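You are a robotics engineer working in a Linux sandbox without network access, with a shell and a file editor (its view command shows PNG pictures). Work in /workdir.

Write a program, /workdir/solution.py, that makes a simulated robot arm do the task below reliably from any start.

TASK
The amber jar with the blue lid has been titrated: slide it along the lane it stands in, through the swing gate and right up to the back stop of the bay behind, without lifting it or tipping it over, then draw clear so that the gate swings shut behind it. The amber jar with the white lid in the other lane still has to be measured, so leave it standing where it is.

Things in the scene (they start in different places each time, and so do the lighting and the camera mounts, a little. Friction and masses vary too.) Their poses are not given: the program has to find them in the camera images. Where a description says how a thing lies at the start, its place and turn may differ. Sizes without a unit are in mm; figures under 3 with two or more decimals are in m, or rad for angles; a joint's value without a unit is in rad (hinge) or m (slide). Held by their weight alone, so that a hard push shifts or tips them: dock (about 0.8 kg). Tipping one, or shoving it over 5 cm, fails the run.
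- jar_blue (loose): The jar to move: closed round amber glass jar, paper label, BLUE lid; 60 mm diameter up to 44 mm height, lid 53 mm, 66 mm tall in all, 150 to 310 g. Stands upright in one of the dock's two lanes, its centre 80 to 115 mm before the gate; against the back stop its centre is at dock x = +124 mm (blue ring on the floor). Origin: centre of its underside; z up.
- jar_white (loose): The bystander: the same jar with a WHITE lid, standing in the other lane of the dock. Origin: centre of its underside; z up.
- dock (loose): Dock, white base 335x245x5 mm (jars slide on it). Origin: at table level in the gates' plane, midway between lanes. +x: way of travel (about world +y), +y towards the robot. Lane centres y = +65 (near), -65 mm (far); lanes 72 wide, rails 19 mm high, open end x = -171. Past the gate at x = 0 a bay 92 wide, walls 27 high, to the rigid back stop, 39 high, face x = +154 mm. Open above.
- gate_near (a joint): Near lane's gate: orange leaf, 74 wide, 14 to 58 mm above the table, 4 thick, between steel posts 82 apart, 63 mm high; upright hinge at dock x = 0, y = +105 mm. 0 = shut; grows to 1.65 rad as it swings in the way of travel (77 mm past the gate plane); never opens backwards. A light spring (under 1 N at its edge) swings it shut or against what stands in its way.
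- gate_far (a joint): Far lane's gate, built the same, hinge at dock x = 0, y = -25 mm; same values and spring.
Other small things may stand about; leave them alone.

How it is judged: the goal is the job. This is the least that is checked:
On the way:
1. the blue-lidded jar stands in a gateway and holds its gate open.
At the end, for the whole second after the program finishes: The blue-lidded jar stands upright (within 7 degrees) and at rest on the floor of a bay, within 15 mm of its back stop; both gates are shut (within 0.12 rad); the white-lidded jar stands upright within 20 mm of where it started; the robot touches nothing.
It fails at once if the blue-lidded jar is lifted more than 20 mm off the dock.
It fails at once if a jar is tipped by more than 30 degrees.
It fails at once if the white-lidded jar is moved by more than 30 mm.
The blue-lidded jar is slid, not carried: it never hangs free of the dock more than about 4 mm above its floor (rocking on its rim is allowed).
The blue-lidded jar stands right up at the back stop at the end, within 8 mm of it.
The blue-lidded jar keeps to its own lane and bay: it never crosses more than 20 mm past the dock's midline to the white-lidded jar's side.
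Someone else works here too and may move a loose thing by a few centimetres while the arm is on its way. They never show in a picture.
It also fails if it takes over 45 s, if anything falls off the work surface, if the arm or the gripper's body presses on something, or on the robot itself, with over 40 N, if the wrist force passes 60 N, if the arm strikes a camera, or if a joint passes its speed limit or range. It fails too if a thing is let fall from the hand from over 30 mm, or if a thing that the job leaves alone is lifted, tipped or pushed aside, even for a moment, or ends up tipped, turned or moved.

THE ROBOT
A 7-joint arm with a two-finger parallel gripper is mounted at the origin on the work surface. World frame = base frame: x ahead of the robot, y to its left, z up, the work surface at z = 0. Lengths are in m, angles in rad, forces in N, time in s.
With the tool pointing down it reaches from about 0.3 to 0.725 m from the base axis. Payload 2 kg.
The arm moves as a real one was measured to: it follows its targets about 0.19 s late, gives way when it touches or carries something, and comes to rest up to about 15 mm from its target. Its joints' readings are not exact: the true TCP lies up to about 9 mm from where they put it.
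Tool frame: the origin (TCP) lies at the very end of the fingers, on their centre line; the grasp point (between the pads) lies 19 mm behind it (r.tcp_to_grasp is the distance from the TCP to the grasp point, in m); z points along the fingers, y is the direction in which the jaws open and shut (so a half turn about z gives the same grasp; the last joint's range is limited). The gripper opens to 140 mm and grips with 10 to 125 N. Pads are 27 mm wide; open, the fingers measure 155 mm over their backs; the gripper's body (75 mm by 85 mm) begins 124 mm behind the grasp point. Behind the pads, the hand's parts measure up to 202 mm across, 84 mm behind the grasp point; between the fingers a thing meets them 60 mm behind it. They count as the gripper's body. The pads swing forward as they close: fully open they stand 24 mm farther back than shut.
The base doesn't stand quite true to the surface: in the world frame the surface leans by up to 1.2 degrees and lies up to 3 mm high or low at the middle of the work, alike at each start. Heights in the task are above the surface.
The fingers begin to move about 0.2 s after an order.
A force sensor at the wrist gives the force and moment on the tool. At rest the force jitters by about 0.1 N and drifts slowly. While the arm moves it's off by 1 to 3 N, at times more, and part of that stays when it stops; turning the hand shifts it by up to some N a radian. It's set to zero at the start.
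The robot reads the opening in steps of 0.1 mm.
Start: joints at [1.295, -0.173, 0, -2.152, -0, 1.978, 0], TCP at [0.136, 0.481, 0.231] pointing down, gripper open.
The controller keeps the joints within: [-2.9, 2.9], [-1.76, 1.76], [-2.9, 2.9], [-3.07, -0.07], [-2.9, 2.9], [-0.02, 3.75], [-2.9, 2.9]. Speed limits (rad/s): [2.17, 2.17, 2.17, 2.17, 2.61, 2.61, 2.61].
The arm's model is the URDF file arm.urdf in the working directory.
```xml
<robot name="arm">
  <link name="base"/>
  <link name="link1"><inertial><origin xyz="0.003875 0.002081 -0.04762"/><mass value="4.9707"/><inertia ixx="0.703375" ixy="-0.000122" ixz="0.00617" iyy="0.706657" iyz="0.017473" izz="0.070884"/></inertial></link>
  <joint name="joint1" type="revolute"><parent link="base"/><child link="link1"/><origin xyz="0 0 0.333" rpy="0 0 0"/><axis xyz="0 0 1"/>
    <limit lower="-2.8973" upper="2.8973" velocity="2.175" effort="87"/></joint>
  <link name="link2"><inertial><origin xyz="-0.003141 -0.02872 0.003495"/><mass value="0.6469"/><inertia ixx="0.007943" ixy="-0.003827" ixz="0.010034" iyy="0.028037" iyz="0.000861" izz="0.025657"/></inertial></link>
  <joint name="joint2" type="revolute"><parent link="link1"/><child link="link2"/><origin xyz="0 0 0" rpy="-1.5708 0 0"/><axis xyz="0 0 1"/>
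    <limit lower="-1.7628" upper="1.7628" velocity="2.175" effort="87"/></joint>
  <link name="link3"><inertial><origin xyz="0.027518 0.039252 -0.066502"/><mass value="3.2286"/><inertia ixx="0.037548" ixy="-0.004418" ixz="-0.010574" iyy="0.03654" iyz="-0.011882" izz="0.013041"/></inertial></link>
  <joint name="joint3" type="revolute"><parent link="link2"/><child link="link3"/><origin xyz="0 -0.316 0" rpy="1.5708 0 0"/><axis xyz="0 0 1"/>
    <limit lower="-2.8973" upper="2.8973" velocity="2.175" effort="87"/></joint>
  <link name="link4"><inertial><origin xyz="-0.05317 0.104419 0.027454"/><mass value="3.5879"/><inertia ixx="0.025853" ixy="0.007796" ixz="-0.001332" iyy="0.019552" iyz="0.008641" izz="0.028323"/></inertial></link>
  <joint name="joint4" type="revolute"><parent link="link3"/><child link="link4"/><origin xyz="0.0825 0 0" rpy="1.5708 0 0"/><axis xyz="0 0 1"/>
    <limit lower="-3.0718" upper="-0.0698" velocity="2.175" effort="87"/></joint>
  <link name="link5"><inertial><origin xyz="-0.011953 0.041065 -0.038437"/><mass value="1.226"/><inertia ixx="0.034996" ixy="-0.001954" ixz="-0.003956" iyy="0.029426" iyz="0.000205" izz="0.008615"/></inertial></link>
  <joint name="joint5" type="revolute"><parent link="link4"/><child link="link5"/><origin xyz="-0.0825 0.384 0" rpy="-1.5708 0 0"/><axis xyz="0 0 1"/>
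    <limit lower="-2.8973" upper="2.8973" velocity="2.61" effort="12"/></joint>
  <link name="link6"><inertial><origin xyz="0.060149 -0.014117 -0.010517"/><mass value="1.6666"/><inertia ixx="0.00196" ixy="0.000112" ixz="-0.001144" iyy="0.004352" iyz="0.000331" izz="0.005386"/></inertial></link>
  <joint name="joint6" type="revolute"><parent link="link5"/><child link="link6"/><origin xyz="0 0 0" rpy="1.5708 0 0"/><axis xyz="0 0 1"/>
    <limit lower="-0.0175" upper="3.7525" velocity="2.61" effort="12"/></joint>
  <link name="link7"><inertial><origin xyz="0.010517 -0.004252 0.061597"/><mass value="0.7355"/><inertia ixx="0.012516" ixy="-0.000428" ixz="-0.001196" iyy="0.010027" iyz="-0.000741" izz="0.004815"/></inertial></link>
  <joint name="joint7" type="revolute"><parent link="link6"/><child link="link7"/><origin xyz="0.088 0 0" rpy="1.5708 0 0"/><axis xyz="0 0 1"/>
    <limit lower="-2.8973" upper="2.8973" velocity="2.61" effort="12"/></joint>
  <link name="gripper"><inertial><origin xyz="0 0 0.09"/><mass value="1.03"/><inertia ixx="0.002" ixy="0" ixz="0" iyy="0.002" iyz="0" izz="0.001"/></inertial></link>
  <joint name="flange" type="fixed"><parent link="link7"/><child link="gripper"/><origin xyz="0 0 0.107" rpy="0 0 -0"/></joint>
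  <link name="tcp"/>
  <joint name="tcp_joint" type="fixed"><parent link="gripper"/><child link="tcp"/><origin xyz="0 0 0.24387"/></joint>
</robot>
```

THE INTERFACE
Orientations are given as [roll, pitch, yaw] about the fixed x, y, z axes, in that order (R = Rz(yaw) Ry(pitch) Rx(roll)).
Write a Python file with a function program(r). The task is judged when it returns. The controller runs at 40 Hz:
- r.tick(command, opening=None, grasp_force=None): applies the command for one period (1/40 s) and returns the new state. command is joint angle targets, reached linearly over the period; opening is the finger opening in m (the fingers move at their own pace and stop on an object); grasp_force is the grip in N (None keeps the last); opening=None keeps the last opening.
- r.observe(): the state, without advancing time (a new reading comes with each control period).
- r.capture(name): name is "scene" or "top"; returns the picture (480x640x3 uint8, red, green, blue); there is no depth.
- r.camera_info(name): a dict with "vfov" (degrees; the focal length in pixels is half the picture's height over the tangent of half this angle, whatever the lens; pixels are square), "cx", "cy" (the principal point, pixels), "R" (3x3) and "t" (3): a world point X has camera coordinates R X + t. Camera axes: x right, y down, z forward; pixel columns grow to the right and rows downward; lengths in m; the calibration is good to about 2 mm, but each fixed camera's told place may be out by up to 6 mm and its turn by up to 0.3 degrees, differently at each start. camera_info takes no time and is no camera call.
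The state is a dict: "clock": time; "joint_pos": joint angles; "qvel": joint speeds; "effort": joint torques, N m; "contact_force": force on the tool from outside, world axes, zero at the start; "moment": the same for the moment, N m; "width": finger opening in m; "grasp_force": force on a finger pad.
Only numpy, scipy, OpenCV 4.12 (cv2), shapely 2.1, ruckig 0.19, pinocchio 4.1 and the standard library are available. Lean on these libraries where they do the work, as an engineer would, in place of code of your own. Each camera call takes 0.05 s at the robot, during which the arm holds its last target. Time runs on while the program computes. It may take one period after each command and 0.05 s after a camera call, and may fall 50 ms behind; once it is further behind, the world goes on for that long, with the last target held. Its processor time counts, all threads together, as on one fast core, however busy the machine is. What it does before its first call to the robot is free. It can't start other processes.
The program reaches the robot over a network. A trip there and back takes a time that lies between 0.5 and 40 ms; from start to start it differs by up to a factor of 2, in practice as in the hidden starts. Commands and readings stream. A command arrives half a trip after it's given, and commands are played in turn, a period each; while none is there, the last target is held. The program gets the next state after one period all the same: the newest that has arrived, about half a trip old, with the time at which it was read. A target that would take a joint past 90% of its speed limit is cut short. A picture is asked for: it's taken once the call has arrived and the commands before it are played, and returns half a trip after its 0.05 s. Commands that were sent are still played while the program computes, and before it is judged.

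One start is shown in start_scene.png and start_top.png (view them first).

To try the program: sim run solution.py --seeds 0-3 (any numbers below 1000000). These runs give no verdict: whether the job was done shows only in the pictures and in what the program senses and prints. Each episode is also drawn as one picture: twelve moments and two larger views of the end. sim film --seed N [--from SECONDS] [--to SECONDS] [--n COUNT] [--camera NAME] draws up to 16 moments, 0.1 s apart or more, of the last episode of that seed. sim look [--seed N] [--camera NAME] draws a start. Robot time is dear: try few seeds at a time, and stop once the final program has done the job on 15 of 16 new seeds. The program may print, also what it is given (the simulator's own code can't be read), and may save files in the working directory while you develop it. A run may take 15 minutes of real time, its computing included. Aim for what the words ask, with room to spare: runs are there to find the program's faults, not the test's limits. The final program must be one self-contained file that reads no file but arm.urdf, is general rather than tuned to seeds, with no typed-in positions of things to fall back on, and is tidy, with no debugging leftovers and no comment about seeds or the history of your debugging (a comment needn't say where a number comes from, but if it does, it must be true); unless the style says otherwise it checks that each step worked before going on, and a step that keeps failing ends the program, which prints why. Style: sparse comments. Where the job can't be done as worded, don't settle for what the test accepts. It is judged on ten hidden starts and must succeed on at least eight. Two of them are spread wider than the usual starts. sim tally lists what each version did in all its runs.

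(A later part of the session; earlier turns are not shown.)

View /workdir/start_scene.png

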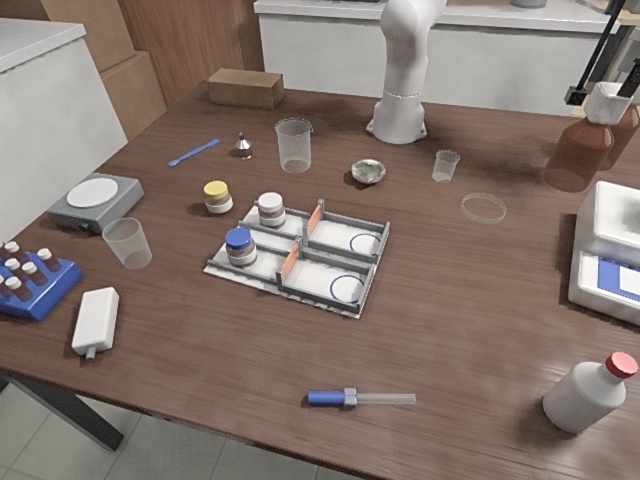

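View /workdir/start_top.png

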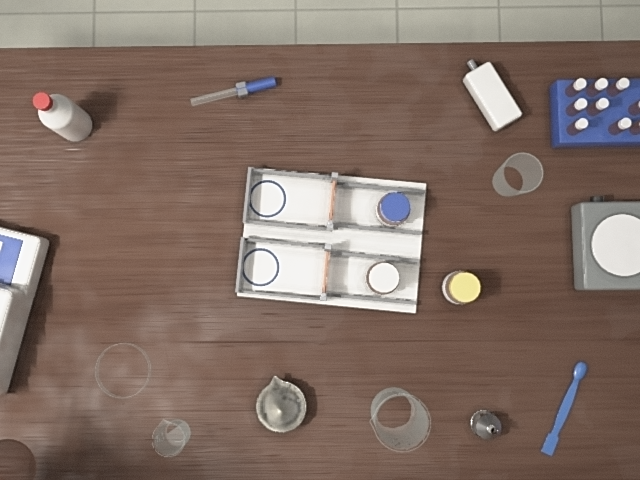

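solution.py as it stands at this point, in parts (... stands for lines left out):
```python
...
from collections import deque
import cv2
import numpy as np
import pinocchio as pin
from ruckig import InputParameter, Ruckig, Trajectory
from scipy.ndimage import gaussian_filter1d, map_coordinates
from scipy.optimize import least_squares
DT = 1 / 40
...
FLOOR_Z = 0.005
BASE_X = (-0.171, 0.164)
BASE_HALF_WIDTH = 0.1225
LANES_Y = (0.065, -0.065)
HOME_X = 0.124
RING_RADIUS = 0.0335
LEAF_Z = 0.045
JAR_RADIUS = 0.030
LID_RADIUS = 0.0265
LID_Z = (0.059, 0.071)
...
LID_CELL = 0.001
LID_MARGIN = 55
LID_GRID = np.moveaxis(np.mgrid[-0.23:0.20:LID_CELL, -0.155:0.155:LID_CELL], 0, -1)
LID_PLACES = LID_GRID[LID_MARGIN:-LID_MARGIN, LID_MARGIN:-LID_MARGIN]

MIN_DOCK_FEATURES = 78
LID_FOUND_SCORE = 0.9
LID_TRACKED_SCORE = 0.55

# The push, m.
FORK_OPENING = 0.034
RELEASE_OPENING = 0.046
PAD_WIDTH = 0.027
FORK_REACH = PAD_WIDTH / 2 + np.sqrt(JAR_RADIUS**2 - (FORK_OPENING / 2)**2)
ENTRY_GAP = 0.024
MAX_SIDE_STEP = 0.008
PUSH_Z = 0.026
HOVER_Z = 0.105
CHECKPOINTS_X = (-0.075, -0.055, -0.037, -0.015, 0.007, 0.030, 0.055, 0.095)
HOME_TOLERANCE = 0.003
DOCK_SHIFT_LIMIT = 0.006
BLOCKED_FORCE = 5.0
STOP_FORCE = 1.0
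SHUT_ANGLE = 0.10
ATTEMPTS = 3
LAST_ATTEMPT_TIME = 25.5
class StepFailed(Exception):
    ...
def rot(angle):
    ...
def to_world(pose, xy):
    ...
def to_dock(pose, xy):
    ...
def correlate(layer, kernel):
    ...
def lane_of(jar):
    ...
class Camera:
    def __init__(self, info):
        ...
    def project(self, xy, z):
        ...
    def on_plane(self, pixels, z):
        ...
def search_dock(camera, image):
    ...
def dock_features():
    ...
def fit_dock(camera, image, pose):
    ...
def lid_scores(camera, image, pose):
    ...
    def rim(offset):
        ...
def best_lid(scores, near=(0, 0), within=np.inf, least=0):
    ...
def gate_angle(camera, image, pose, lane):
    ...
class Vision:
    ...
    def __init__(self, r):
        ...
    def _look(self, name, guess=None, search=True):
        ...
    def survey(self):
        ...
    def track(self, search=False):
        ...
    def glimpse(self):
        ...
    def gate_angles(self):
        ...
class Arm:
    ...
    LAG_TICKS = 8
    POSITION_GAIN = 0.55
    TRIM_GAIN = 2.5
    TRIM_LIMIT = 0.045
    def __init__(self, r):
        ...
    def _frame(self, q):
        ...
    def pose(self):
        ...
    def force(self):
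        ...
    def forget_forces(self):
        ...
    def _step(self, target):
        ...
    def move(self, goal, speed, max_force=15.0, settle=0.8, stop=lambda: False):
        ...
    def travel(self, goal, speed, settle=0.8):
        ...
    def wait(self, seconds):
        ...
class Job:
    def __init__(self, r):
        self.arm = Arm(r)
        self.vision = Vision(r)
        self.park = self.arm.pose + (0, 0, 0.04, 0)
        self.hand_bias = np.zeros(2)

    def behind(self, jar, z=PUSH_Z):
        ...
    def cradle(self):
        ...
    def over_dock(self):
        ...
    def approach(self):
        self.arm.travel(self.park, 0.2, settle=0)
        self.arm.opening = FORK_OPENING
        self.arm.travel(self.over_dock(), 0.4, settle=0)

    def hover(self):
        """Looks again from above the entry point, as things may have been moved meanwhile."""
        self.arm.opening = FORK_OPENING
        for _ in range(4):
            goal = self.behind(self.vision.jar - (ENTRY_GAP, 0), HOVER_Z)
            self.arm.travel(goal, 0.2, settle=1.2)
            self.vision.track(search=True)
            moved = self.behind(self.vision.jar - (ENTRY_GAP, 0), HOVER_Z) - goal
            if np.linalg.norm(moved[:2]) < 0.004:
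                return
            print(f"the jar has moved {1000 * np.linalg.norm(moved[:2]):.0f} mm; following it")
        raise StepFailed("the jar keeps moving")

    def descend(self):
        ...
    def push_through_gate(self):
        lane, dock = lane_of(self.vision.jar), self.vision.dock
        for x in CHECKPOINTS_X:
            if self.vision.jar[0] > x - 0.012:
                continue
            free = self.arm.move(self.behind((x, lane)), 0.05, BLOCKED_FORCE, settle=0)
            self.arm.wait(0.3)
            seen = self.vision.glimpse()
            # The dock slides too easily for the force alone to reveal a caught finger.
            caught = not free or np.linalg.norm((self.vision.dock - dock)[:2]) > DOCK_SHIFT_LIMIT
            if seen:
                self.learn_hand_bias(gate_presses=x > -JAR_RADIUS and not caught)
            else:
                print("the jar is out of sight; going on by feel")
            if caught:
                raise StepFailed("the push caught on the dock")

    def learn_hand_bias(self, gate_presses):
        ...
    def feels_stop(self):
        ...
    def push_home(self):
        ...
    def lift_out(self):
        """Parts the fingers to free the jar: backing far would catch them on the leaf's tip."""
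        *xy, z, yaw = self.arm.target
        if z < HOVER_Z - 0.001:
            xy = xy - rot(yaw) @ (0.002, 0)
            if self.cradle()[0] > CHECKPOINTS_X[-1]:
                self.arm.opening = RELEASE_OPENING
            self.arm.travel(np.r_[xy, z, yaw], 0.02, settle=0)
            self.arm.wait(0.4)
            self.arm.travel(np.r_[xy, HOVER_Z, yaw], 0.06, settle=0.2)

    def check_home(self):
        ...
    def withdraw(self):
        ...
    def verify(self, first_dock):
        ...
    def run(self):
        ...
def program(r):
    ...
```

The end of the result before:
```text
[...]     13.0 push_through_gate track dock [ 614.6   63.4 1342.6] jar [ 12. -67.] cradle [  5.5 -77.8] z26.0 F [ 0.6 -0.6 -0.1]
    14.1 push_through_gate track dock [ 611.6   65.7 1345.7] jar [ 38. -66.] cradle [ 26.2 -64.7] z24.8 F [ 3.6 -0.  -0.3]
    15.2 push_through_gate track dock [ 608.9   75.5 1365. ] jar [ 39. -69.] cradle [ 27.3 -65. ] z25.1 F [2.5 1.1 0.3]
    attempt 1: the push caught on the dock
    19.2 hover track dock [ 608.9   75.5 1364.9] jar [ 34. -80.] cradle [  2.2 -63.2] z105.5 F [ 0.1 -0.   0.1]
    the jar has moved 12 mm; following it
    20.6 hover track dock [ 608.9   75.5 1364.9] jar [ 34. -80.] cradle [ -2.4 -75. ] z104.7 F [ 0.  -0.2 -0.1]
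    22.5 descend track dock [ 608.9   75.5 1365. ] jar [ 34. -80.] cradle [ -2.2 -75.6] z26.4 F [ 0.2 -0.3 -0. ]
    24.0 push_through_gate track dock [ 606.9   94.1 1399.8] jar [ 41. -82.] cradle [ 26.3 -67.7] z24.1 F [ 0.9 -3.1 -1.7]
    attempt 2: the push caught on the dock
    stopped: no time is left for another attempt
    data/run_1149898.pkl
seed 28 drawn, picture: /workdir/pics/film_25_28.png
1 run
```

```bash
cd /workdir; python3 - <<'E'
s=open('solution.py').read()
def rp(a,b):
    global s
    assert a in s,a
    s=s.replace(a,b)
rp("RELEASE_OPENING = 0.046","NARROW_OPENING = 0.014\nRELEASE_SPREAD = 0.012")
rp("self.arm.opening = FORK_OPENING","self.arm.opening = self.fork_opening")
rp("self.arm.opening = RELEASE_OPENING","self.arm.opening = self.fork_opening + RELEASE_SPREAD")
rp("        self.hand_bias = np.zeros(2)\n","        self.hand_bias = np.zeros(2)\n        self.fork_opening = FORK_OPENING\n")
rp("            if caught:\n","            if caught:\n                self.fork_opening = NARROW_OPENING  # steers less well, but clears the posts by more\n")
open('solution.py','w').write(s)
E
tail -5 dev2.py > /tmp/inj; cat solution.py hooks.py /tmp/inj > dev2.py; sim run dev2.py --seeds 28; cat solution.py
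```

```text
seed 28: ran (36.74 s, 1.65 s of it while the program computed)
  peaks (forces smoothed over 0.04 s; joint_speed as a share of its limit): {'wrist_N': 8.61, 'joint_speed': 0.41}
  printed:
    0.0 run survey dock [ 614.5   63.4 1342.7] jar [-108.  -65.] cradle [336.4 560.5] z230.7 F [0. 0. 0.] diff [  0.4  -0.5 -12.6] [ 0. -1.]
    6.2 hover track dock [ 614.6   63.4 1342.9] jar [-108.  -65.] cradle [-132.2  -67.1] z104.6 F [ 0.2 -0.1  0.1]
    8.0 descend track dock [ 614.6   63.7 1343.3] jar [-108.  -65.] cradle [-132.9  -64.1] z27.0 F [-0.4 -0.5  0. ]
    9.8 push_through_gate track dock [ 614.5   63.2 1343.6] jar [-63. -59.] cradle [-72.8 -66.4] z27.3 F [0.  0.2 0. ]
    10.9 push_through_gate track dock [ 614.6   63.3 1342.9] jar [-39. -61.] cradle [-45.  -72.6] z26.1 F [-0.3 -0.4  0.6]
    12.0 push_through_gate track dock [ 614.6   63.4 1342.7] jar [-14. -66.] cradle [-19.3 -77.2] z25.8 F [-0.4 -0.6  0.1]
    13.0 push_through_gate track dock [ 614.6   63.4 1342.6] jar [ 12. -67.] cradle [  5.5 -77.8] z26.0 F [ 0.6 -0.6 -0.1]
    14.1 push_through_gate track dock [ 611.6   65.7 1345.7] jar [ 38. -66.] cradle [ 26.2 -64.7] z24.8 F [ 3.6 -0.  -0.3]
    15.2 push_through_gate track dock [ 608.9   75.5 1365. ] jar [ 39. -69.] cradle [ 27.3 -65. ] z25.1 F [2.5 1.1 0.3]
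    attempt 1: the push caught on the dock
    19.2 hover track dock [ 608.9   75.5 1365.1] jar [ 34. -80.] cradle [  2.2 -63.2] z105.5 F [ 0.1 -0.   0.1]
    the jar has moved 12 mm; following it
    20.6 hover track dock [ 608.9   75.5 1364.9] jar [ 34. -80.] cradle [ -2.4 -74.9] z104.7 F [ 0.  -0.2 -0.1]
    22.5 descend track dock [ 608.9   75.5 1364.9] jar [ 34. -80.] cradle [ -2.2 -75.6] z26.4 F [ 0.2 -0.1  0. ]
    24.0 push_through_gate track dock [ 608.9   75.5 1364.9] jar [ 50. -82.] cradle [ 44.  -63.7] z25.3 F [ 0.9 -1.9 -0.8]
    25.5 push_through_gate track dock [ 609.3   75.1 1361.3] jar [ 94. -82.] cradle [ 91.6 -59.1] z26.9 F [-1.9 -1.1  0.2]
    26.2 push_home track dock [ 609.3   74.9 1360.5] jar [ 96. -82.] cradle [ 94.  -58.4] z26.8 F [-3.5 -2.3  1. ]
    28.8 push_home track dock [ 610.    74.4 1353.8] jar [127. -81.] cradle [124.4 -57.3] z26.9 F [-4.6 -2.5  3.9]
    back stop felt, jar seen at it
    28.8 push_home push_home dock [ 610.    74.4 1353.8] jar [127. -81.] cradle [124.4 -57.3] z26.9 F [-4.6 -2.5  3.9]
    31.1 lift_out track dock [ 616.5   76.4 1327. ] jar [126. -78.] cradle [120.  -48.7] z104.3 F [-0.2  0.2  0.1]
    34.7 verify survey dock [ 615.5   76.  1335. ] jar [128. -80.] cradle [319.7 565.5] z267.8 F [-0.9  0.3  0.4] diff [-0.9 -1.9 -5.3] [ 2. -2.]
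    done: jar seen at dock x = 128 mm, gates within 0.03 rad of shut, dock 13 mm from where it stood
    data/run_1149898.pkl
seed 28 drawn, picture: /workdir/pics/film_26_28.png
1 run
"""Slide the blue-lidded jar through its gate to the back stop.

The slightly parted fingertips form a fork that pushes the jar low down and centres it.
"""
from collections import deque

import cv2
import numpy as np
import pinocchio as pin
from ruckig import InputParameter, Ruckig, Trajectory
from scipy.ndimage import gaussian_filter1d, map_coordinates
from scipy.optimize import least_squares

DT = 1 / 40

# Dock frame and jar, m.
FLOOR_Z = 0.005
BASE_X = (-0.171, 0.164)
BASE_HALF_WIDTH = 0.1225
LANES_Y = (0.065, -0.065)
HOME_X = 0.124
RING_RADIUS = 0.0335
LEAF_Z = 0.045
JAR_RADIUS = 0.030
LID_RADIUS = 0.0265
LID_Z = (0.059, 0.071)

# Where in the dock frame the lid is looked for.
LID_CELL = 0.001
LID_MARGIN = 55
LID_GRID = np.moveaxis(np.mgrid[-0.23:0.20:LID_CELL, -0.155:0.155:LID_CELL], 0, -1)
LID_PLACES = LID_GRID[LID_MARGIN:-LID_MARGIN, LID_MARGIN:-LID_MARGIN]

MIN_DOCK_FEATURES = 78
LID_FOUND_SCORE = 0.9
LID_TRACKED_SCORE = 0.55

# The push, m.
FORK_OPENING = 0.034
NARROW_OPENING = 0.014
RELEASE_SPREAD = 0.012
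PAD_WIDTH = 0.027
FORK_REACH = PAD_WIDTH / 2 + np.sqrt(JAR_RADIUS**2 - (FORK_OPENING / 2)**2)
ENTRY_GAP = 0.024
MAX_SIDE_STEP = 0.008
PUSH_Z = 0.026
HOVER_Z = 0.105
CHECKPOINTS_X = (-0.075, -0.055, -0.037, -0.015, 0.007, 0.030, 0.055, 0.095)
HOME_TOLERANCE = 0.003
DOCK_SHIFT_LIMIT = 0.006

BLOCKED_FORCE = 5.0
STOP_FORCE = 1.0
SHUT_ANGLE = 0.10
ATTEMPTS = 3
LAST_ATTEMPT_TIME = 25.5


class StepFailed(Exception):
    pass


def rot(angle):
    c, s = np.cos(angle), np.sin(angle)
    return np.array([[c, -s], [s, c]])


def to_world(pose, xy):
    return np.asarray(xy) @ rot(pose[2]).T + pose[:2]


def to_dock(pose, xy):
    return (np.asarray(xy) - pose[:2]) @ rot(pose[2])


def correlate(layer, kernel):
    return cv2.matchTemplate(layer.astype(np.float32), kernel.astype(np.float32), cv2.TM_CCORR)


def lane_of(jar):
    return min(LANES_Y, key=lambda y: abs(y - jar[1]))


class Camera:
    def __init__(self, info):
        self.R, self.t = np.array(info["R"]), np.array(info["t"])
        self.focal = 240 / np.tan(np.radians(info["vfov"]) / 2)
        self.centre = np.array([info["cx"], info["cy"]])
        self.eye = -self.R.T @ self.t

    def project(self, xy, z):
        p = xy @ self.R[:, :2].T + z * self.R[:, 2] + self.t
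        return self.focal * p[..., :2] / p[..., 2:] + self.centre

    def on_plane(self, pixels, z):
        rays = (pixels - self.centre) / self.focal @ self.R[:2] + self.R[2]
        return self.eye[:2] + rays[..., :2] * (z - self.eye[2]) / rays[..., 2:]


def search_dock(camera, image):
    """The likeliest rough poses (x, y, yaw) of a bright rectangle that carries thin blue rings."""
    cell, half = 0.003, 78
    grid = np.moveaxis(np.mgrid[0.05:1.05:cell, -0.56:0.56:cell], 0, -1)
    red, _, blue = cv2.split(image.astype(np.float32))
    thin_blue = cv2.morphologyEx(np.maximum(blue - red, 0), cv2.MORPH_TOPHAT, np.ones((7, 7)))
    pixels = camera.project(grid, FLOOR_Z).astype(np.float32)
    bright = cv2.remap(np.log(np.maximum(np.minimum(red, blue), np.median(blue))), pixels, None,
                       cv2.INTER_LINEAR, borderMode=cv2.BORDER_REPLICATE)
    lines = cv2.remap(np.clip(thin_blue / 20, 0, 1), pixels, None, cv2.INTER_LINEAR)
    lines = cv2.GaussianBlur(lines, (0, 0), 1)

    patch = np.moveaxis(np.mgrid[-half:half + 1, -half:half + 1], 0, -1) * cell
    found = []
    for yaw in np.radians(np.arange(45, 136, 2.5)):
        x, y = np.moveaxis(patch @ rot(yaw), -1, 0)
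        outside = np.maximum.reduce([BASE_X[0] - x, x - BASE_X[1], abs(y) - BASE_HALF_WIDTH])
        base, surround = outside < 0, (outside > 0) & (outside < 0.025)
        rings = abs(np.hypot(x - HOME_X, abs(y) - LANES_Y[0]) - RING_RADIUS) < 0.002
        score = (correlate(bright, base / base.sum() - surround / surround.sum())
                 + correlate(lines, 2 * rings / rings.sum()))
        _, peak, _, (col, row) = cv2.minMaxLoc(score)
        found.append((peak, *grid[row + half, col + half], yaw))
    return [np.array(pose) for _, *pose in sorted(found)[-4:]]


def dock_features():
    """Points on the rings and the base's bare edges: place, outward normal, is a ring."""
    rows = [(BASE_X[0], y, -1, 0, 0) for y in np.linspace(-0.115, 0.115, 40)]
    for side, lane in zip((1, -1), LANES_Y):
        rows += [(x, side * BASE_HALF_WIDTH, 0, side, 0) for x in np.linspace(-0.165, -0.02, 30)]
        for angle in np.linspace(0, 2 * np.pi, 40, endpoint=False):
            c, s = np.cos(angle), np.sin(angle)
            rows.append((HOME_X + RING_RADIUS * c, lane + RING_RADIUS * s, c, s, 1))
    rows = np.array(rows)
    return rows[:, :2], rows[:, 2:4], rows[:, 4] > 0


def fit_dock(camera, image, pose):
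    """Refines a rough pose; also returns how many features bear it out."""
    points, normals, is_ring = dock_features()
    away = np.sum((points - to_dock(pose, camera.eye[:2])) * normals, axis=1)
    behind_rail = ~is_ring & (normals[:, 1] != 0) & (away > 0.5 * camera.eye[2])
    grey = image.mean(axis=2)
    for reach in (0.010, 0.006, 0.004):
        steps = np.arange(-reach - 0.005, reach + 0.005, 0.00025)
        probes = to_world(pose, points[:, None] + steps[:, None] * normals[:, None])
        u, v = np.moveaxis(camera.project(probes, FLOOR_Z), -1, 0)
        profile = map_coordinates(grey, [v, u], order=1, mode="nearest")
        dip = 80 * gaussian_filter1d(profile, 6, order=2, truncate=6)
        drop = -15 * gaussian_filter1d(profile, 5, order=1)
        contrast = np.where(is_ring[:, None], dip, drop) * (abs(steps) <= reach)
        seen = (contrast.max(axis=1) > 20) & ~behind_rail
        if seen.sum() < 40:
            return pose, 0
        hits = probes[seen, contrast[seen].argmax(axis=1)]
        fit = least_squares(
            lambda p: 1000 * np.sum((to_dock(p, hits) - points[seen]) * normals[seen], axis=1),
            pose, loss="cauchy", f_scale=200 * reach)
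        pose = fit.x
    return pose, np.sum(abs(fit.fun) < 3)


def lid_scores(camera, image, pose):
    """How well a blue lid fits at each place of LID_PLACES.

    Shape counts as well as colour, since glare can bleach the lid's top.
    """
    pixels = camera.project(to_world(pose, LID_GRID), LID_Z[1]).astype(np.float32)
    view = cv2.remap(image.astype(np.float32), pixels, None, cv2.INTER_CUBIC)
    chroma = view @ np.float32([-0.5, -0.5, 1])
    chroma = np.maximum(chroma - np.percentile(chroma, 70) - 3, 0)
    _, bluest, _, (col, row) = cv2.minMaxLoc(cv2.blur(chroma, (21, 21)))
    blue = np.minimum(chroma / max(0.8 * bluest, 15), 1)
    along, across = np.gradient(cv2.GaussianBlur(view, (0, 0), 1), axis=(0, 1))
    edges = np.mean((along + 1j * across)**2, axis=2)  # squared, so that polarity drops out
    edges /= abs(edges) + 25

    # Seen aslant, the lid's side shows as a crescent towards the camera.
    side = to_dock(pose, camera.eye[:2]) - LID_GRID[row, col]
    side *= np.ptp(LID_Z) / (camera.eye[2] - LID_Z[0])
    x, y = np.mgrid[-LID_MARGIN:LID_MARGIN + 1, -LID_MARGIN:LID_MARGIN + 1] * LID_CELL
    upper = x + 1j * y
    lower = upper - complex(*side)
    top = abs(upper) < LID_RADIUS
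    outside = np.minimum(abs(upper), abs(lower)) - LID_RADIUS
    surround = (outside > 0) & (outside < 0.007)
    fill = (outside < 0) * np.where(outside > -0.007, 6.0, 1.0)

    def rim(offset):
        return np.exp(-((abs(offset) - LID_RADIUS) / 0.0012)**2 + 2j * np.angle(offset))

    rims = rim(upper) + rim(lower) * ~top
    rims /= abs(rims).sum()
    layers = ((blue, fill / fill.sum() - surround / surround.sum()),
              (edges.real, rims.real), (edges.imag, rims.imag))
    return sum(correlate(layer, kernel) for layer, kernel in layers)


def best_lid(scores, near=(0, 0), within=np.inf, least=0):
    scores = np.where(np.all(abs(LID_PLACES - near) < within, axis=2), scores, 0)
    if scores.max() <= least:
        raise StepFailed("no blue lid is to be seen on the dock")
    return LID_PLACES[np.unravel_index(scores.argmax(), scores.shape)]


def gate_angle(camera, image, pose, lane):
    red, green, blue = cv2.split(image.astype(np.float32))
    v, u = np.nonzero((red - blue > 35) & (red - green > 18))
    points = to_dock(pose, camera.on_plane(np.c_[u, v], LEAF_Z)) - (0, lane)
    leaf = points[(points[:, 0] > -0.02) & (points[:, 0] < 0.075) & (abs(points[:, 1]) < 0.034)]
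    if len(leaf) < 12:
        raise StepFailed("a gate's leaf is not across its lane")
    dx, dy = cv2.fitLine((1000 * leaf).astype(np.float32), cv2.DIST_HUBER, 0, 0.01, 0.01)[:2, 0]
    return np.arctan2(abs(dx), abs(dy))


class Vision:
    """Keeps the dock's world pose and the jar's place in the dock frame."""

    def __init__(self, r):
        self.r = r
        self.cameras = {name: Camera(r.camera_info(name)) for name in ("top", "scene")}
        self.dock = None

    def _look(self, name, guess=None, search=True):
        camera = self.cameras[name]
        for _ in range(3):
            image = self.r.capture(name)
            guesses = [] if guess is None else [guess]
            if search:
                guesses += search_dock(camera, image)
            pose, support = max((fit_dock(camera, image, g) for g in guesses), key=lambda fit: fit[1])
            if support >= MIN_DOCK_FEATURES:
                return pose, lid_scores(camera, image, pose)
            search = True
        raise StepFailed(f"the dock is not to be seen in the {name} picture")

    def survey(self):
        """Both cameras, with the arm out of the way."""
        self.top_pose, top_scores = self._look("top", self.dock)
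        self.scene_pose, scene_scores = self._look("scene", self.top_pose)
        jar = best_lid((top_scores + scene_scores) / 2, least=LID_FOUND_SCORE)
        self.jar = best_lid(top_scores, jar, 0.008)
        self.jar_bias = self.jar - best_lid(scene_scores, jar, 0.008)
        difference = self.top_pose - self.scene_pose
        if np.linalg.norm(difference[:2]) > 0.035:
            raise StepFailed("the two cameras disagree")
        # Weighted to the top camera, which hardly depends on the surface's height.
        self.pose_bias = difference * (0.7, 0.5, 0.9)
        self.dock = self.scene_pose + self.pose_bias

    def track(self, search=False):
        """The scene camera alone, as the arm hides the dock from above."""
        self.scene_pose, scores = self._look("scene", self.scene_pose, search)
        self.dock = self.scene_pose + self.pose_bias
        lid = best_lid(scores, (0, lane_of(self.jar)), (np.inf, 0.03), LID_TRACKED_SCORE)
        self.jar = lid + self.jar_bias

    def glimpse(self):
        """Like track, but returns False if the hand is in the way."""
        try:
            self.track()
        except StepFailed:
            return False
        return True

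    def gate_angles(self):
        image = self.r.capture("top")
        return [gate_angle(self.cameras["top"], image, self.top_pose, lane) for lane in LANES_Y]


class Arm:
    """Straight moves of the downward-pointing tool; poses are (x, y, z, yaw)."""

    LAG_TICKS = 8
    POSITION_GAIN = 0.55
    TRIM_GAIN = 2.5
    TRIM_LIMIT = 0.045

    def __init__(self, r):
        self.r = r
        self.model = pin.buildModelFromUrdf("arm.urdf")
        self.data = self.model.createData()
        self.tcp = self.model.getFrameId("tcp")
        self.state = r.observe()
        self.q = np.array(self.state["joint_pos"])
        self.trim = np.zeros(7)
        self.sent = deque([self.q] * self.LAG_TICKS, self.LAG_TICKS)
        self.forces = deque([np.array(self.state["contact_force"])], 40)
        self.opening = None
        self.target = self.pose

    def _frame(self, q):
        pin.framesForwardKinematics(self.model, self.data, np.asarray(q))
        return self.data.oMf[self.tcp]

    @property
    def pose(self):
        frame = self._frame(self.state["joint_pos"])
        return np.r_[frame.translation, np.arctan2(frame.rotation[1, 0], frame.rotation[0, 0])]

    @property
    def force(self):
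        return np.mean(list(self.forces)[-4:], axis=0)

    def forget_forces(self):
        self.forces.extend([self.force] * self.forces.maxlen)

    def _step(self, target):
        rotation = pin.rpy.rpyToMatrix(np.pi, 0, target[3])
        q = self.q
        for _ in range(4):
            frame = self._frame(q)
            error = np.r_[target[:3] - frame.translation, pin.log3(rotation @ frame.rotation.T)]
            J = pin.computeFrameJacobian(self.model, self.data, q, self.tcp, pin.LOCAL_WORLD_ALIGNED)
            J[:, 2] = 0  # keeps the elbow upright
            q = q + J.T @ np.linalg.solve(J @ J.T + 1e-4 * np.eye(6), error)
            q = np.clip(q, self.model.lowerPositionLimit + 0.1, self.model.upperPositionLimit - 0.1)
        self.q, self.target = q, target
        # Feedback, faded out at speed, takes out the offsets that joint friction leaves.
        fade = 1 / (1 + (np.abs(q - self.sent[0]).max() / 0.06)**4)
        shortfall = fade * (self.sent[0] - self.state["joint_pos"])
        nudge = np.linalg.pinv(J)[:, :3] @ J[:3] @ shortfall * self.POSITION_GAIN
        nudge = np.clip(nudge, -self.TRIM_LIMIT, self.TRIM_LIMIT)
        self.state = self.r.tick(q + self.trim + nudge, self.opening)
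        self.forces.append(np.array(self.state["contact_force"]))
        self.trim += self.TRIM_GAIN * DT * shortfall
        self.trim = np.clip(self.trim, -self.TRIM_LIMIT, self.TRIM_LIMIT)
        self.sent.append(q)

    def move(self, goal, speed, max_force=15.0, settle=0.8, stop=lambda: False):
        """Returns False, having stopped, if the force changes by max_force or stop() holds."""
        start, rest_force = self.target, self.force
        length = max(np.linalg.norm((goal - start) * (1, 1, 1, 0.2)), 1e-4)
        plan, profile = InputParameter(1), Trajectory(1)
        plan.current_position, plan.target_position = [0.0], [length]
        plan.max_velocity, plan.max_acceleration, plan.max_jerk = [speed], [0.8], [5.0]
        Ruckig(1).calculate(plan, profile)
        for t in np.arange(DT, profile.duration + settle + DT, DT):
            share = profile.at_time(min(t, profile.duration))[0][0] / length
            self._step(start + share * (goal - start))
            if np.linalg.norm(self.force - rest_force) > max_force or stop():
                self._step(np.r_[self.pose[:3], self.target[3]])
                self.sent.extend([self.q] * self.LAG_TICKS)
                return False
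            if t >= profile.duration and np.linalg.norm((self.pose - goal)[:3]) < 0.0015:
                break
        return True

    def travel(self, goal, speed, settle=0.8):
        if not self.move(goal, speed, settle=settle):
            raise StepFailed("the hand met something on its way")

    def wait(self, seconds):
        for _ in range(round(seconds / DT)):
            self._step(self.target)


class Job:
    def __init__(self, r):
        self.arm = Arm(r)
        self.vision = Vision(r)
        self.park = self.arm.pose + (0, 0, 0.04, 0)
        self.hand_bias = np.zeros(2)
        self.fork_opening = FORK_OPENING

    def behind(self, jar, z=PUSH_Z):
        """The tool pose at which the fork cradles a jar standing at this place on the dock."""
        dock = self.vision.dock
        return np.r_[to_world(dock, jar + self.hand_bias - (FORK_REACH, 0)), z, dock[2]]

    def cradle(self):
        """The place on the dock of a jar cradled in the fork, going by the joints."""
        return to_dock(self.vision.dock, self.arm.pose[:2]) + (FORK_REACH, 0) - self.hand_bias

    def over_dock(self):
        return np.r_[self.vision.dock[:2], self.park[2] - 0.05, self.vision.dock[2]]

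    def approach(self):
        self.arm.travel(self.park, 0.2, settle=0)
        self.arm.opening = self.fork_opening
        self.arm.travel(self.over_dock(), 0.4, settle=0)

    def hover(self):
        """Looks again from above the entry point, as things may have been moved meanwhile."""
        self.arm.opening = self.fork_opening
        for _ in range(4):
            goal = self.behind(self.vision.jar - (ENTRY_GAP, 0), HOVER_Z)
            self.arm.travel(goal, 0.2, settle=1.2)
            self.vision.track(search=True)
            moved = self.behind(self.vision.jar - (ENTRY_GAP, 0), HOVER_Z) - goal
            if np.linalg.norm(moved[:2]) < 0.004:
                return
            print(f"the jar has moved {1000 * np.linalg.norm(moved[:2]):.0f} mm; following it")
        raise StepFailed("the jar keeps moving")

    def descend(self):
        before = to_world(self.vision.dock, self.vision.jar)
        if not self.arm.move(self.behind(self.vision.jar - (ENTRY_GAP, 0)), 0.06, BLOCKED_FORCE):
            raise StepFailed("the fingers met something on the way down")
        self.vision.glimpse()
        ahead, aside = (to_world(self.vision.dock, self.vision.jar) - before) @ rot(self.vision.dock[2])
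        if ahead < -ENTRY_GAP or abs(aside) > 0.010:
            raise StepFailed("the jar is no longer in front of the fingers")

    def push_through_gate(self):
        lane, dock = lane_of(self.vision.jar), self.vision.dock
        for x in CHECKPOINTS_X:
            if self.vision.jar[0] > x - 0.012:
                continue
            free = self.arm.move(self.behind((x, lane)), 0.05, BLOCKED_FORCE, settle=0)
            self.arm.wait(0.3)
            seen = self.vision.glimpse()
            # The dock slides too easily for the force alone to reveal a caught finger.
            caught = not free or np.linalg.norm((self.vision.dock - dock)[:2]) > DOCK_SHIFT_LIMIT
            if seen:
                self.learn_hand_bias(gate_presses=x > -JAR_RADIUS and not caught)
            else:
                print("the jar is out of sight; going on by feel")
            if caught:
                self.fork_opening = NARROW_OPENING  # steers less well, but clears the posts by more
                raise StepFailed("the push caught on the dock")

    def learn_hand_bias(self, gate_presses):
        """The cradled jar shows where the hand truly is."""
        ahead, aside = self.cradle() - self.vision.jar
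        if max(abs(ahead), abs(aside)) > 0.024:
            raise StepFailed("the jar did not follow the fingers")
        if gate_presses:  # the leaf can press the jar out of the fork, always towards -y
            aside = min(aside, 0)
        self.hand_bias += ahead, np.clip(aside, -MAX_SIDE_STEP, MAX_SIDE_STEP)

    def feels_stop(self):
        """A step in the head-on force above the last second's sliding friction."""
        rise = np.median(self.arm.forces, axis=0) - self.arm.force
        return rise[:2] @ rot(self.vision.dock[2])[:, 0] > STOP_FORCE

    def push_home(self):
        beyond = (HOME_X + 0.015, lane_of(self.vision.jar))
        for _ in range(3):
            self.arm.forget_forces()
            felt = not self.arm.move(self.behind(beyond), 0.014, BLOCKED_FORCE, stop=self.feels_stop)
            seen = self.vision.glimpse()
            seen_home = seen and HOME_X - self.vision.jar[0] < HOME_TOLERANCE
            if seen_home or not felt or self.cradle()[0] > HOME_X:
                break
        print(f"back stop {'felt' if felt else 'not felt'}, jar {'seen' if seen_home else 'not seen'} at it")

    def lift_out(self):
        """Parts the fingers to free the jar: backing far would catch them on the leaf's tip."""
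        *xy, z, yaw = self.arm.target
        if z < HOVER_Z - 0.001:
            xy = xy - rot(yaw) @ (0.002, 0)
            if self.cradle()[0] > CHECKPOINTS_X[-1]:
                self.arm.opening = self.fork_opening + RELEASE_SPREAD
            self.arm.travel(np.r_[xy, z, yaw], 0.02, settle=0)
            self.arm.wait(0.4)
            self.arm.travel(np.r_[xy, HOVER_Z, yaw], 0.06, settle=0.2)

    def check_home(self):
        gap = HOME_X - self.vision.jar[0]
        if gap > HOME_TOLERANCE:
            raise StepFailed(f"the jar stands {1000 * gap:.0f} mm short of the back stop")

    def withdraw(self):
        self.arm.travel(self.over_dock(), 0.3, settle=0)
        self.arm.travel(self.park, 0.4, settle=0.2)

    def verify(self, first_dock):
        self.vision.survey()
        self.check_home()
        angle = max(self.vision.gate_angles())
        if angle > SHUT_ANGLE:
            raise StepFailed(f"a gate stands {angle:.2f} rad open")
        shift = np.linalg.norm((self.vision.dock - first_dock)[:2])
        print(f"done: jar seen at dock x = {1000 * self.vision.jar[0]:.0f} mm, "
              f"gates within {angle:.2f} rad of shut, dock {1000 * shift:.0f} mm from where it stood")

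    def run(self):
        self.vision.survey()
        first_dock = self.vision.dock
        for attempt in range(1, ATTEMPTS + 1):
            try:
                if np.linalg.norm((self.arm.target - self.park)[:2]) < 0.01:
                    self.approach()
                self.hover()
                self.descend()
                self.push_through_gate()
                self.push_home()
                self.lift_out()
                if self.vision.glimpse():
                    self.check_home()
                self.withdraw()
                self.verify(first_dock)
                return
            except StepFailed as failure:
                print(f"attempt {attempt}: {failure}")
                self.lift_out()
            if self.arm.state["clock"] > LAST_ATTEMPT_TIME:
                raise StepFailed("no time is left for another attempt")
        raise StepFailed("every attempt failed")


def program(r):
    try:
        Job(r).run()
    except StepFailed as failure:
        print(f"stopped: {failure}")
```

```bash
cd /workdir; sim run solution.py --seeds 100-105
```

```text
seed 100: ran (25.42 s, 0.91 s of it while the program computed)
  peaks (forces smoothed over 0.04 s; joint_speed as a share of its limit): {'wrist_N': 2.18, 'joint_speed': 0.41}
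  printed:
    back stop felt, jar seen at it
    done: jar seen at dock x = 128 mm, gates within 0.03 rad of shut, dock 1 mm from where it stood
seed 101: ran (27.61 s, 0.88 s of it while the program computed)
  peaks (forces smoothed over 0.04 s; joint_speed as a share of its limit): {'wrist_N': 2.38, 'joint_speed': 0.45}
  printed:
    back stop felt, jar seen at it
    done: jar seen at dock x = 126 mm, gates within 0.02 rad of shut, dock 0 mm from where it stood
seed 102: ran (26.13 s, 0.91 s of it while the program computed)
  peaks (forces smoothed over 0.04 s; joint_speed as a share of its limit): {'wrist_N': 2.15, 'joint_speed': 0.44}
  printed:
    back stop felt, jar seen at it
    done: jar seen at dock x = 127 mm, gates within 0.01 rad of shut, dock 0 mm from where it stood
seed 103: ran (26.11 s, 0.92 s of it while the program computed)
  peaks (forces smoothed over 0.04 s; joint_speed as a share of its limit): {'wrist_N': 2.65, 'joint_speed': 0.45}
  printed:
    back stop felt, jar seen at it
    done: jar seen at dock x = 126 mm, gates within 0.01 rad of shut, dock 0 mm from where it stood
seed 104: ran (26.27 s, 0.88 s of it while the program computed)
  peaks (forces smoothed over 0.04 s; joint_speed as a share of its limit): {'wrist_N': 2.75, 'joint_speed': 0.42}
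  printed:
    back stop felt, jar seen at it
    done: jar seen at dock x = 127 mm, gates within 0.03 rad of shut, dock 1 mm from where it stood
seed 105: ran (32.82 s, 1.02 s of it while the program computed)
  peaks (forces smoothed over 0.04 s; joint_speed as a share of its limit): {'wrist_N': 2.33, 'joint_speed': 0.41}
  printed:
    attempt 1: the push caught on the dock
    back stop felt, jar seen at it
    done: jar seen at dock x = 129 mm, gates within 0.02 rad of shut, dock 4 mm from where it stood
seed 100 drawn, picture: /workdir/pics/film_32_100.png
seed 101 drawn, picture: /workdir/pics/film_32_101.png
seed 102 drawn, picture: /workdir/pics/film_32_102.png
seed 103 drawn, picture: /workdir/pics/film_32_103.png
seed 104 drawn, picture: /workdir/pics/film_32_104.png
seed 105 drawn, picture: /workdir/pics/film_32_105.png
6 run
```

```bash
cd /workdir; sim film --seed 105 --from 8 --to 27 --n 16 --camera scene
```

View /workdir/pics/film_32_105.png

```text
picture: /workdir/pics/part_0_105.png
```

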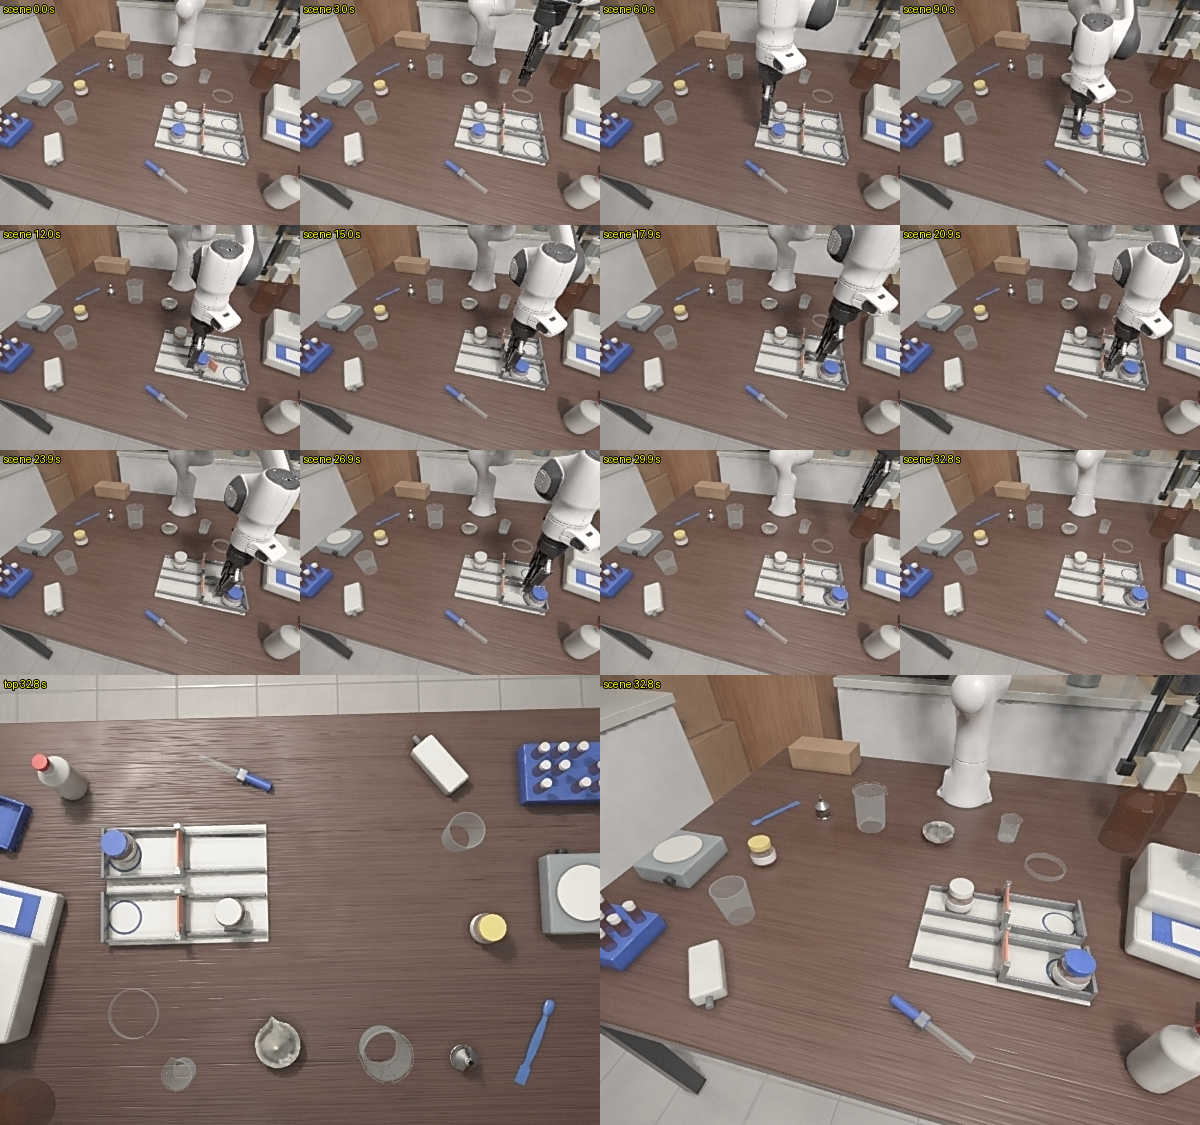

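```bash
cd /workdir; sim run solution.py --seeds 106-110 | grep -v drawn; sim run solution.py --seeds 111-115 | grep -v drawn; sim tally | tail -15; python3 -c "
import cv2,numpy as np,glob
o=[]
for s in range(100,116):
    f=cv2.imread(glob.glob(f'pics/film_*_{s}.png')[0])
    t=np.hstack([np.vstack([f[60:210,40:280],f[510:660,940:1180]]),f[740:1040,70:470]])
    o.append(cv2.putText(t,str(s),(245,22),0,.7,(0,255,0),2))
o+=[o[0]*0]*2
cv2.imwrite('/tmp/b.png',np.vstack([np.hstack(o[i:i+3]) for i in range(0,18,3)]))"
```

View /tmp/b.png

```text
seed 106: ran (27.48 s, 0.88 s of it while the program computed)
  peaks (forces smoothed over 0.04 s; joint_speed as a share of its limit): {'wrist_N': 2.61, 'joint_speed': 0.5}
  printed:
    back stop felt, jar seen at it
    done: jar seen at dock x = 126 mm, gates within 0.03 rad of shut, dock 0 mm from where it stood
seed 107: ran (27.72 s, 0.9 s of it while the program computed)
  peaks (forces smoothed over 0.04 s; joint_speed as a share of its limit): {'wrist_N': 2.24, 'joint_speed': 0.45}
  printed:
    back stop felt, jar seen at it
    done: jar seen at dock x = 127 mm, gates within 0.01 rad of shut, dock 0 mm from where it stood
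seed 108: ran (27.7 s, 0.93 s of it while the program computed)
  peaks (forces smoothed over 0.04 s; joint_speed as a share of its limit): {'wrist_N': 3.18, 'joint_speed': 0.44}
  printed:
    back stop felt, jar seen at it
    done: jar seen at dock x = 127 mm, gates within 0.00 rad of shut, dock 0 mm from where it stood
seed 109: ran (25.87 s, 0.92 s of it while the program computed)
  peaks (forces smoothed over 0.04 s; joint_speed as a share of its limit): {'wrist_N': 2.64, 'joint_speed': 0.41}
  printed:
    back stop felt, jar seen at it
    done: jar seen at dock x = 127 mm, gates within 0.03 rad of shut, dock 1 mm from where it stood
seed 110: ran (27.83 s, 0.84 s of it while the program computed)
  peaks (forces smoothed over 0.04 s; joint_speed as a share of its limit): {'wrist_N': 2.78, 'joint_speed': 0.46}
  printed:
    back stop felt, jar seen at it
    done: jar seen at dock x = 126 mm, gates within 0.01 rad of shut, dock 0 mm from where it stood
5 run
seed 111: ran (26.69 s, 0.93 s of it while the program computed)
  peaks (forces smoothed over 0.04 s; joint_speed as a share of its limit): {'wrist_N': 2.69, 'joint_speed': 0.45}
  printed:
    back stop felt, jar seen at it
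    done: jar seen at dock x = 125 mm, gates within 0.00 rad of shut, dock 0 mm from where it stood
seed 112: ran (27.19 s, 0.9 s of it while the program computed)
  peaks (forces smoothed over 0.04 s; joint_speed as a share of its limit): {'wrist_N': 2.62, 'joint_speed': 0.39}
  printed:
    back stop felt, jar seen at it
    done: jar seen at dock x = 129 mm, gates within 0.03 rad of shut, dock 2 mm from where it stood
seed 113: ran (27.33 s, 0.92 s of it while the program computed)
  peaks (forces smoothed over 0.04 s; joint_speed as a share of its limit): {'wrist_N': 2.84, 'joint_speed': 0.47}
  printed:
    back stop felt, jar seen at it
    done: jar seen at dock x = 126 mm, gates within 0.01 rad of shut, dock 0 mm from where it stood
seed 114: ran (26.82 s, 0.89 s of it while the program computed)
  peaks (forces smoothed over 0.04 s; joint_speed as a share of its limit): {'wrist_N': 3.16, 'joint_speed': 0.45}
  printed:
    back stop felt, jar seen at it
    done: jar seen at dock x = 127 mm, gates within 0.01 rad of shut, dock 0 mm from where it stood
seed 115: ran (28.02 s, 0.92 s of it while the program computed)
  peaks (forces smoothed over 0.04 s; joint_speed as a share of its limit): {'wrist_N': 2.65, 'joint_speed': 0.47}
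  printed:
    back stop felt, jar seen at it
    done: jar seen at dock x = 127 mm, gates within 0.00 rad of shut, dock 1 mm from where it stood
5 run
version 1, probe.py: 1 runs, on seeds 1; peak wrist force 1 N, highest fall 0 mm, largest shift of a thing to be left alone 0 mm
version 2, dev.py: 2 runs, on seeds 0-1; peak wrist force 4 N, highest fall 0 mm, largest shift of a thing to be left alone 1 mm
version 3, dev.py: 4 runs, on seeds 4-7; peak wrist force 3 N, highest fall 2 mm, largest shift of a thing to be left alone 6 mm
version 4, snap.py: 10 runs, on seeds 10-19; peak wrist force 0 N, highest fall 0 mm, largest shift of a thing to be left alone 1 mm
version 5, dev.py: 4 runs, on seeds 4,37,44,46; peak wrist force 5 N, highest fall 0 mm, largest shift of a thing to be left alone 50 mm
version 6, dev.py: 2 runs, on seeds 4,6; peak wrist force 3 N, highest fall 0 mm, largest shift of a thing to be left alone 1 mm
version 7, dev.py: 1 runs, on seeds 21; peak wrist force 3 N, highest fall 0 mm, largest shift of a thing to be left alone 0 mm
version 8, dev2.py: 1 runs, on seeds 28; peak wrist force 5 N, highest fall 0 mm, largest shift of a thing to be left alone 26 mm
version 9, dev2.py: 1 runs, on seeds 28; peak wrist force 9 N, highest fall 1 mm, largest shift of a thing to be left alone 14 mm
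version 10, solution.py as it stands: 16 runs, on seeds 100-115; peak wrist force 3 N, highest fall 0 mm, largest shift of a thing to be left alone 1 mm
```

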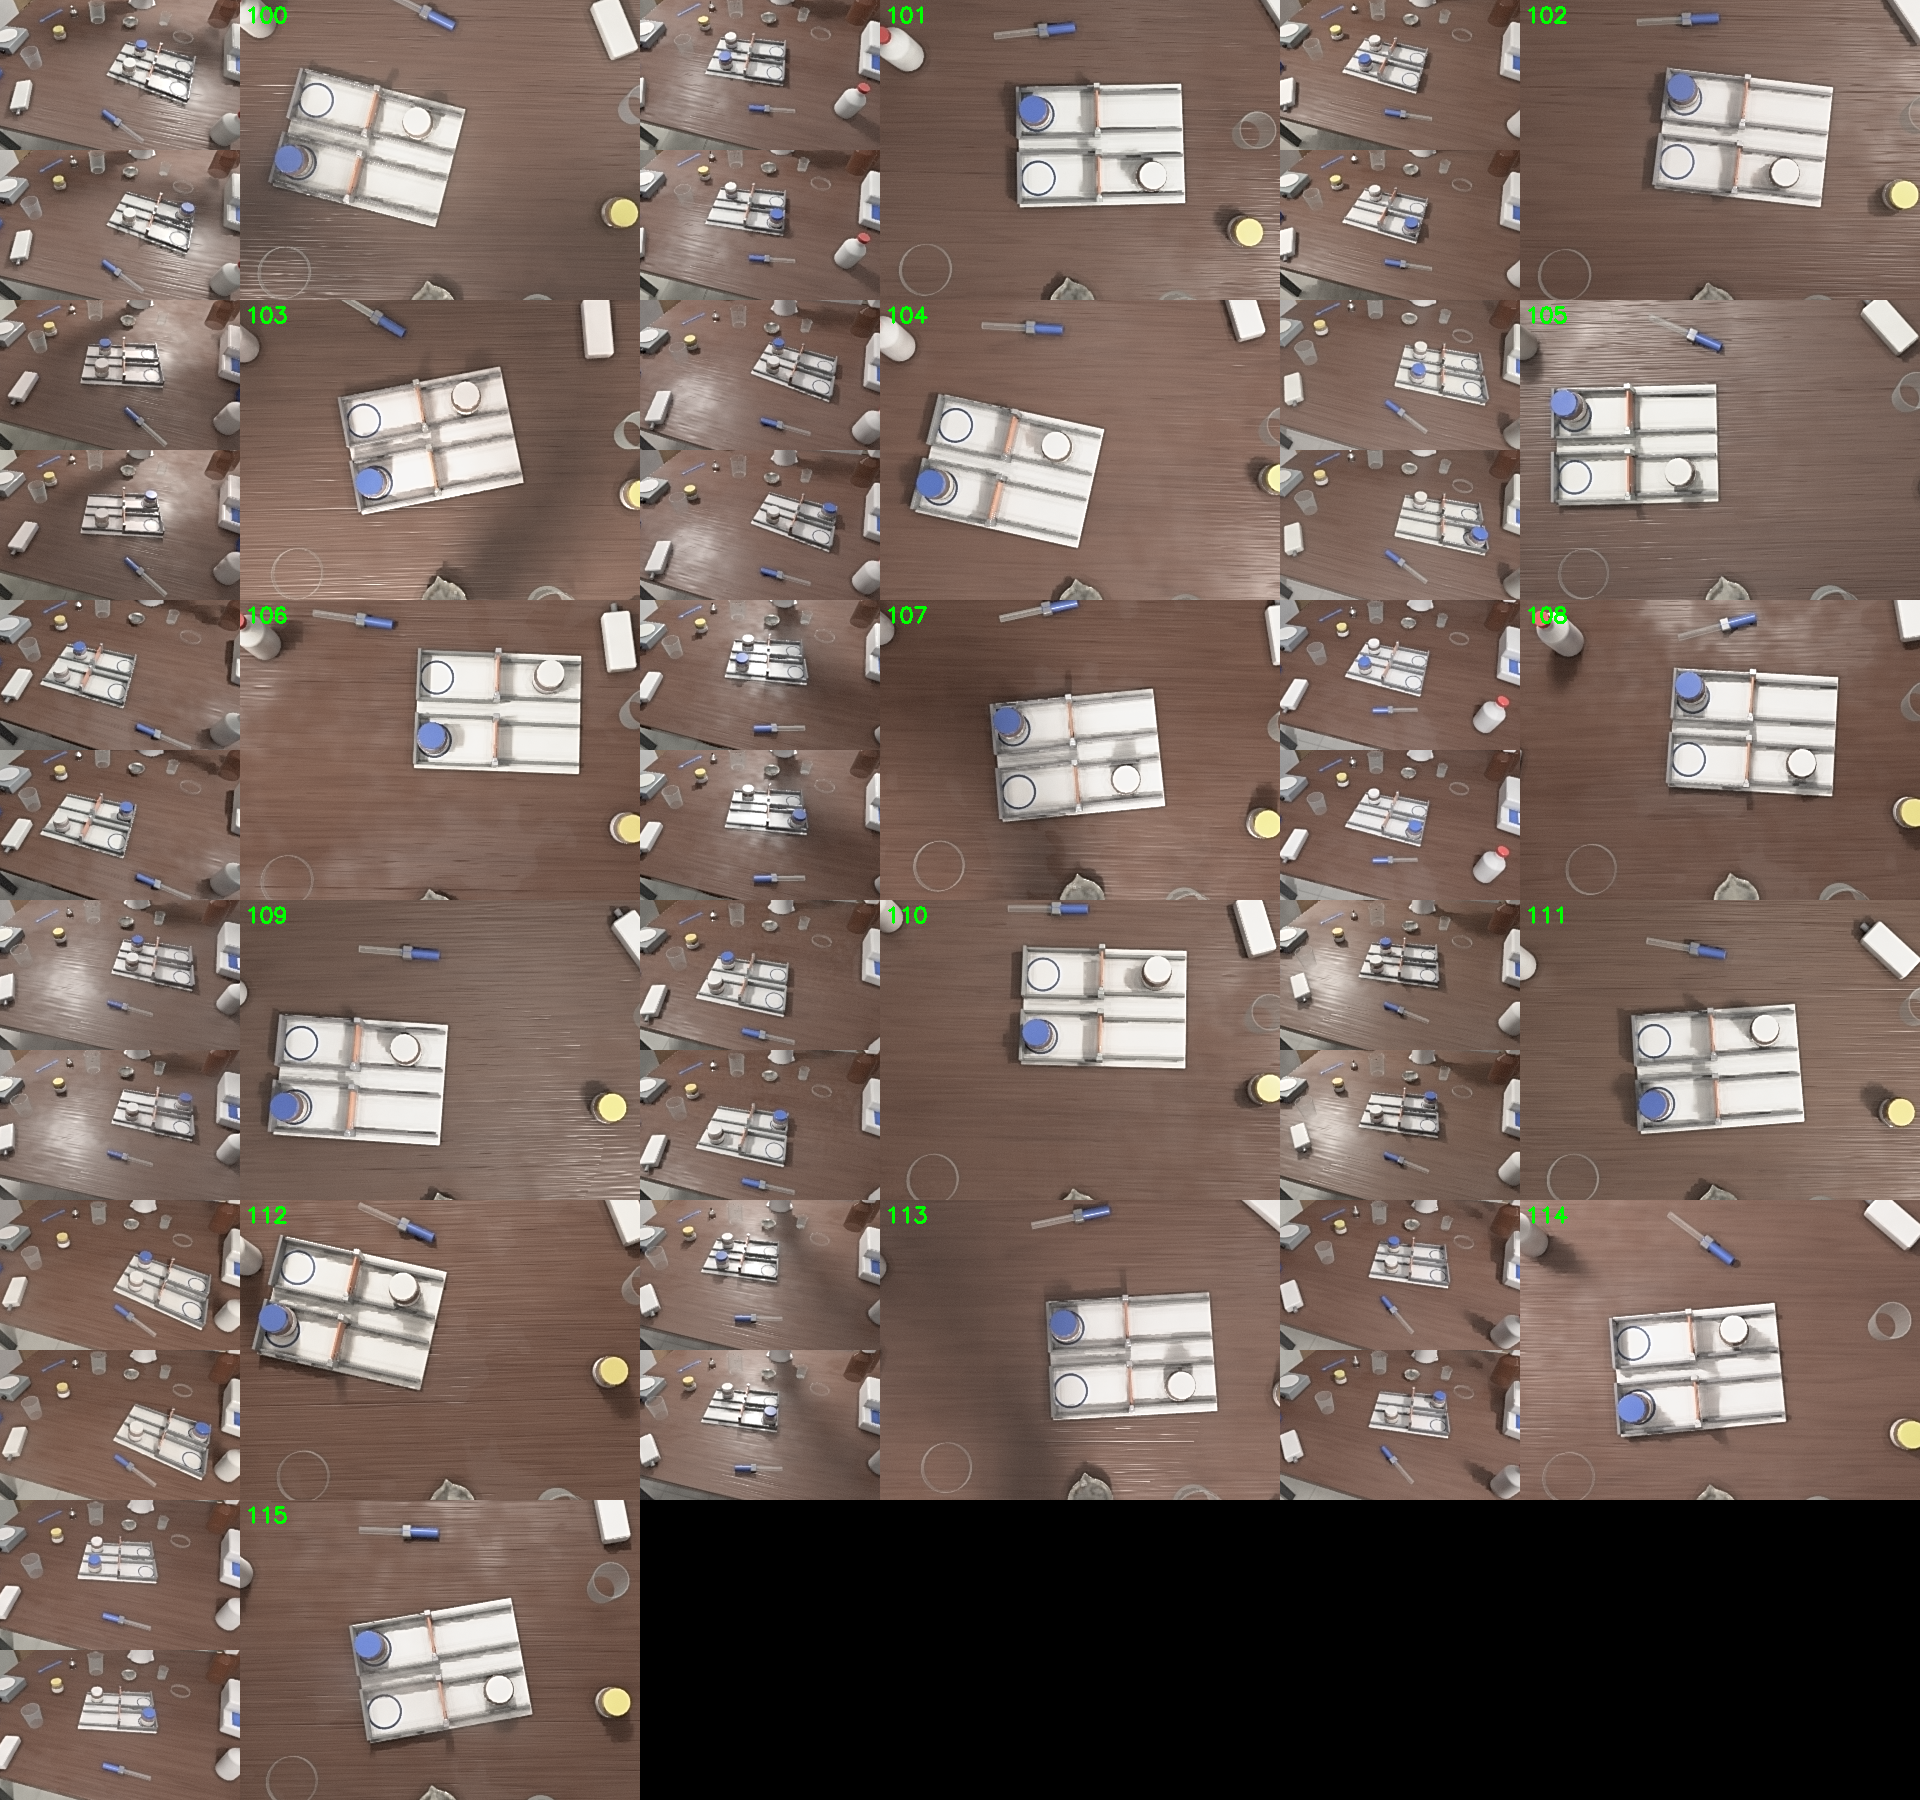

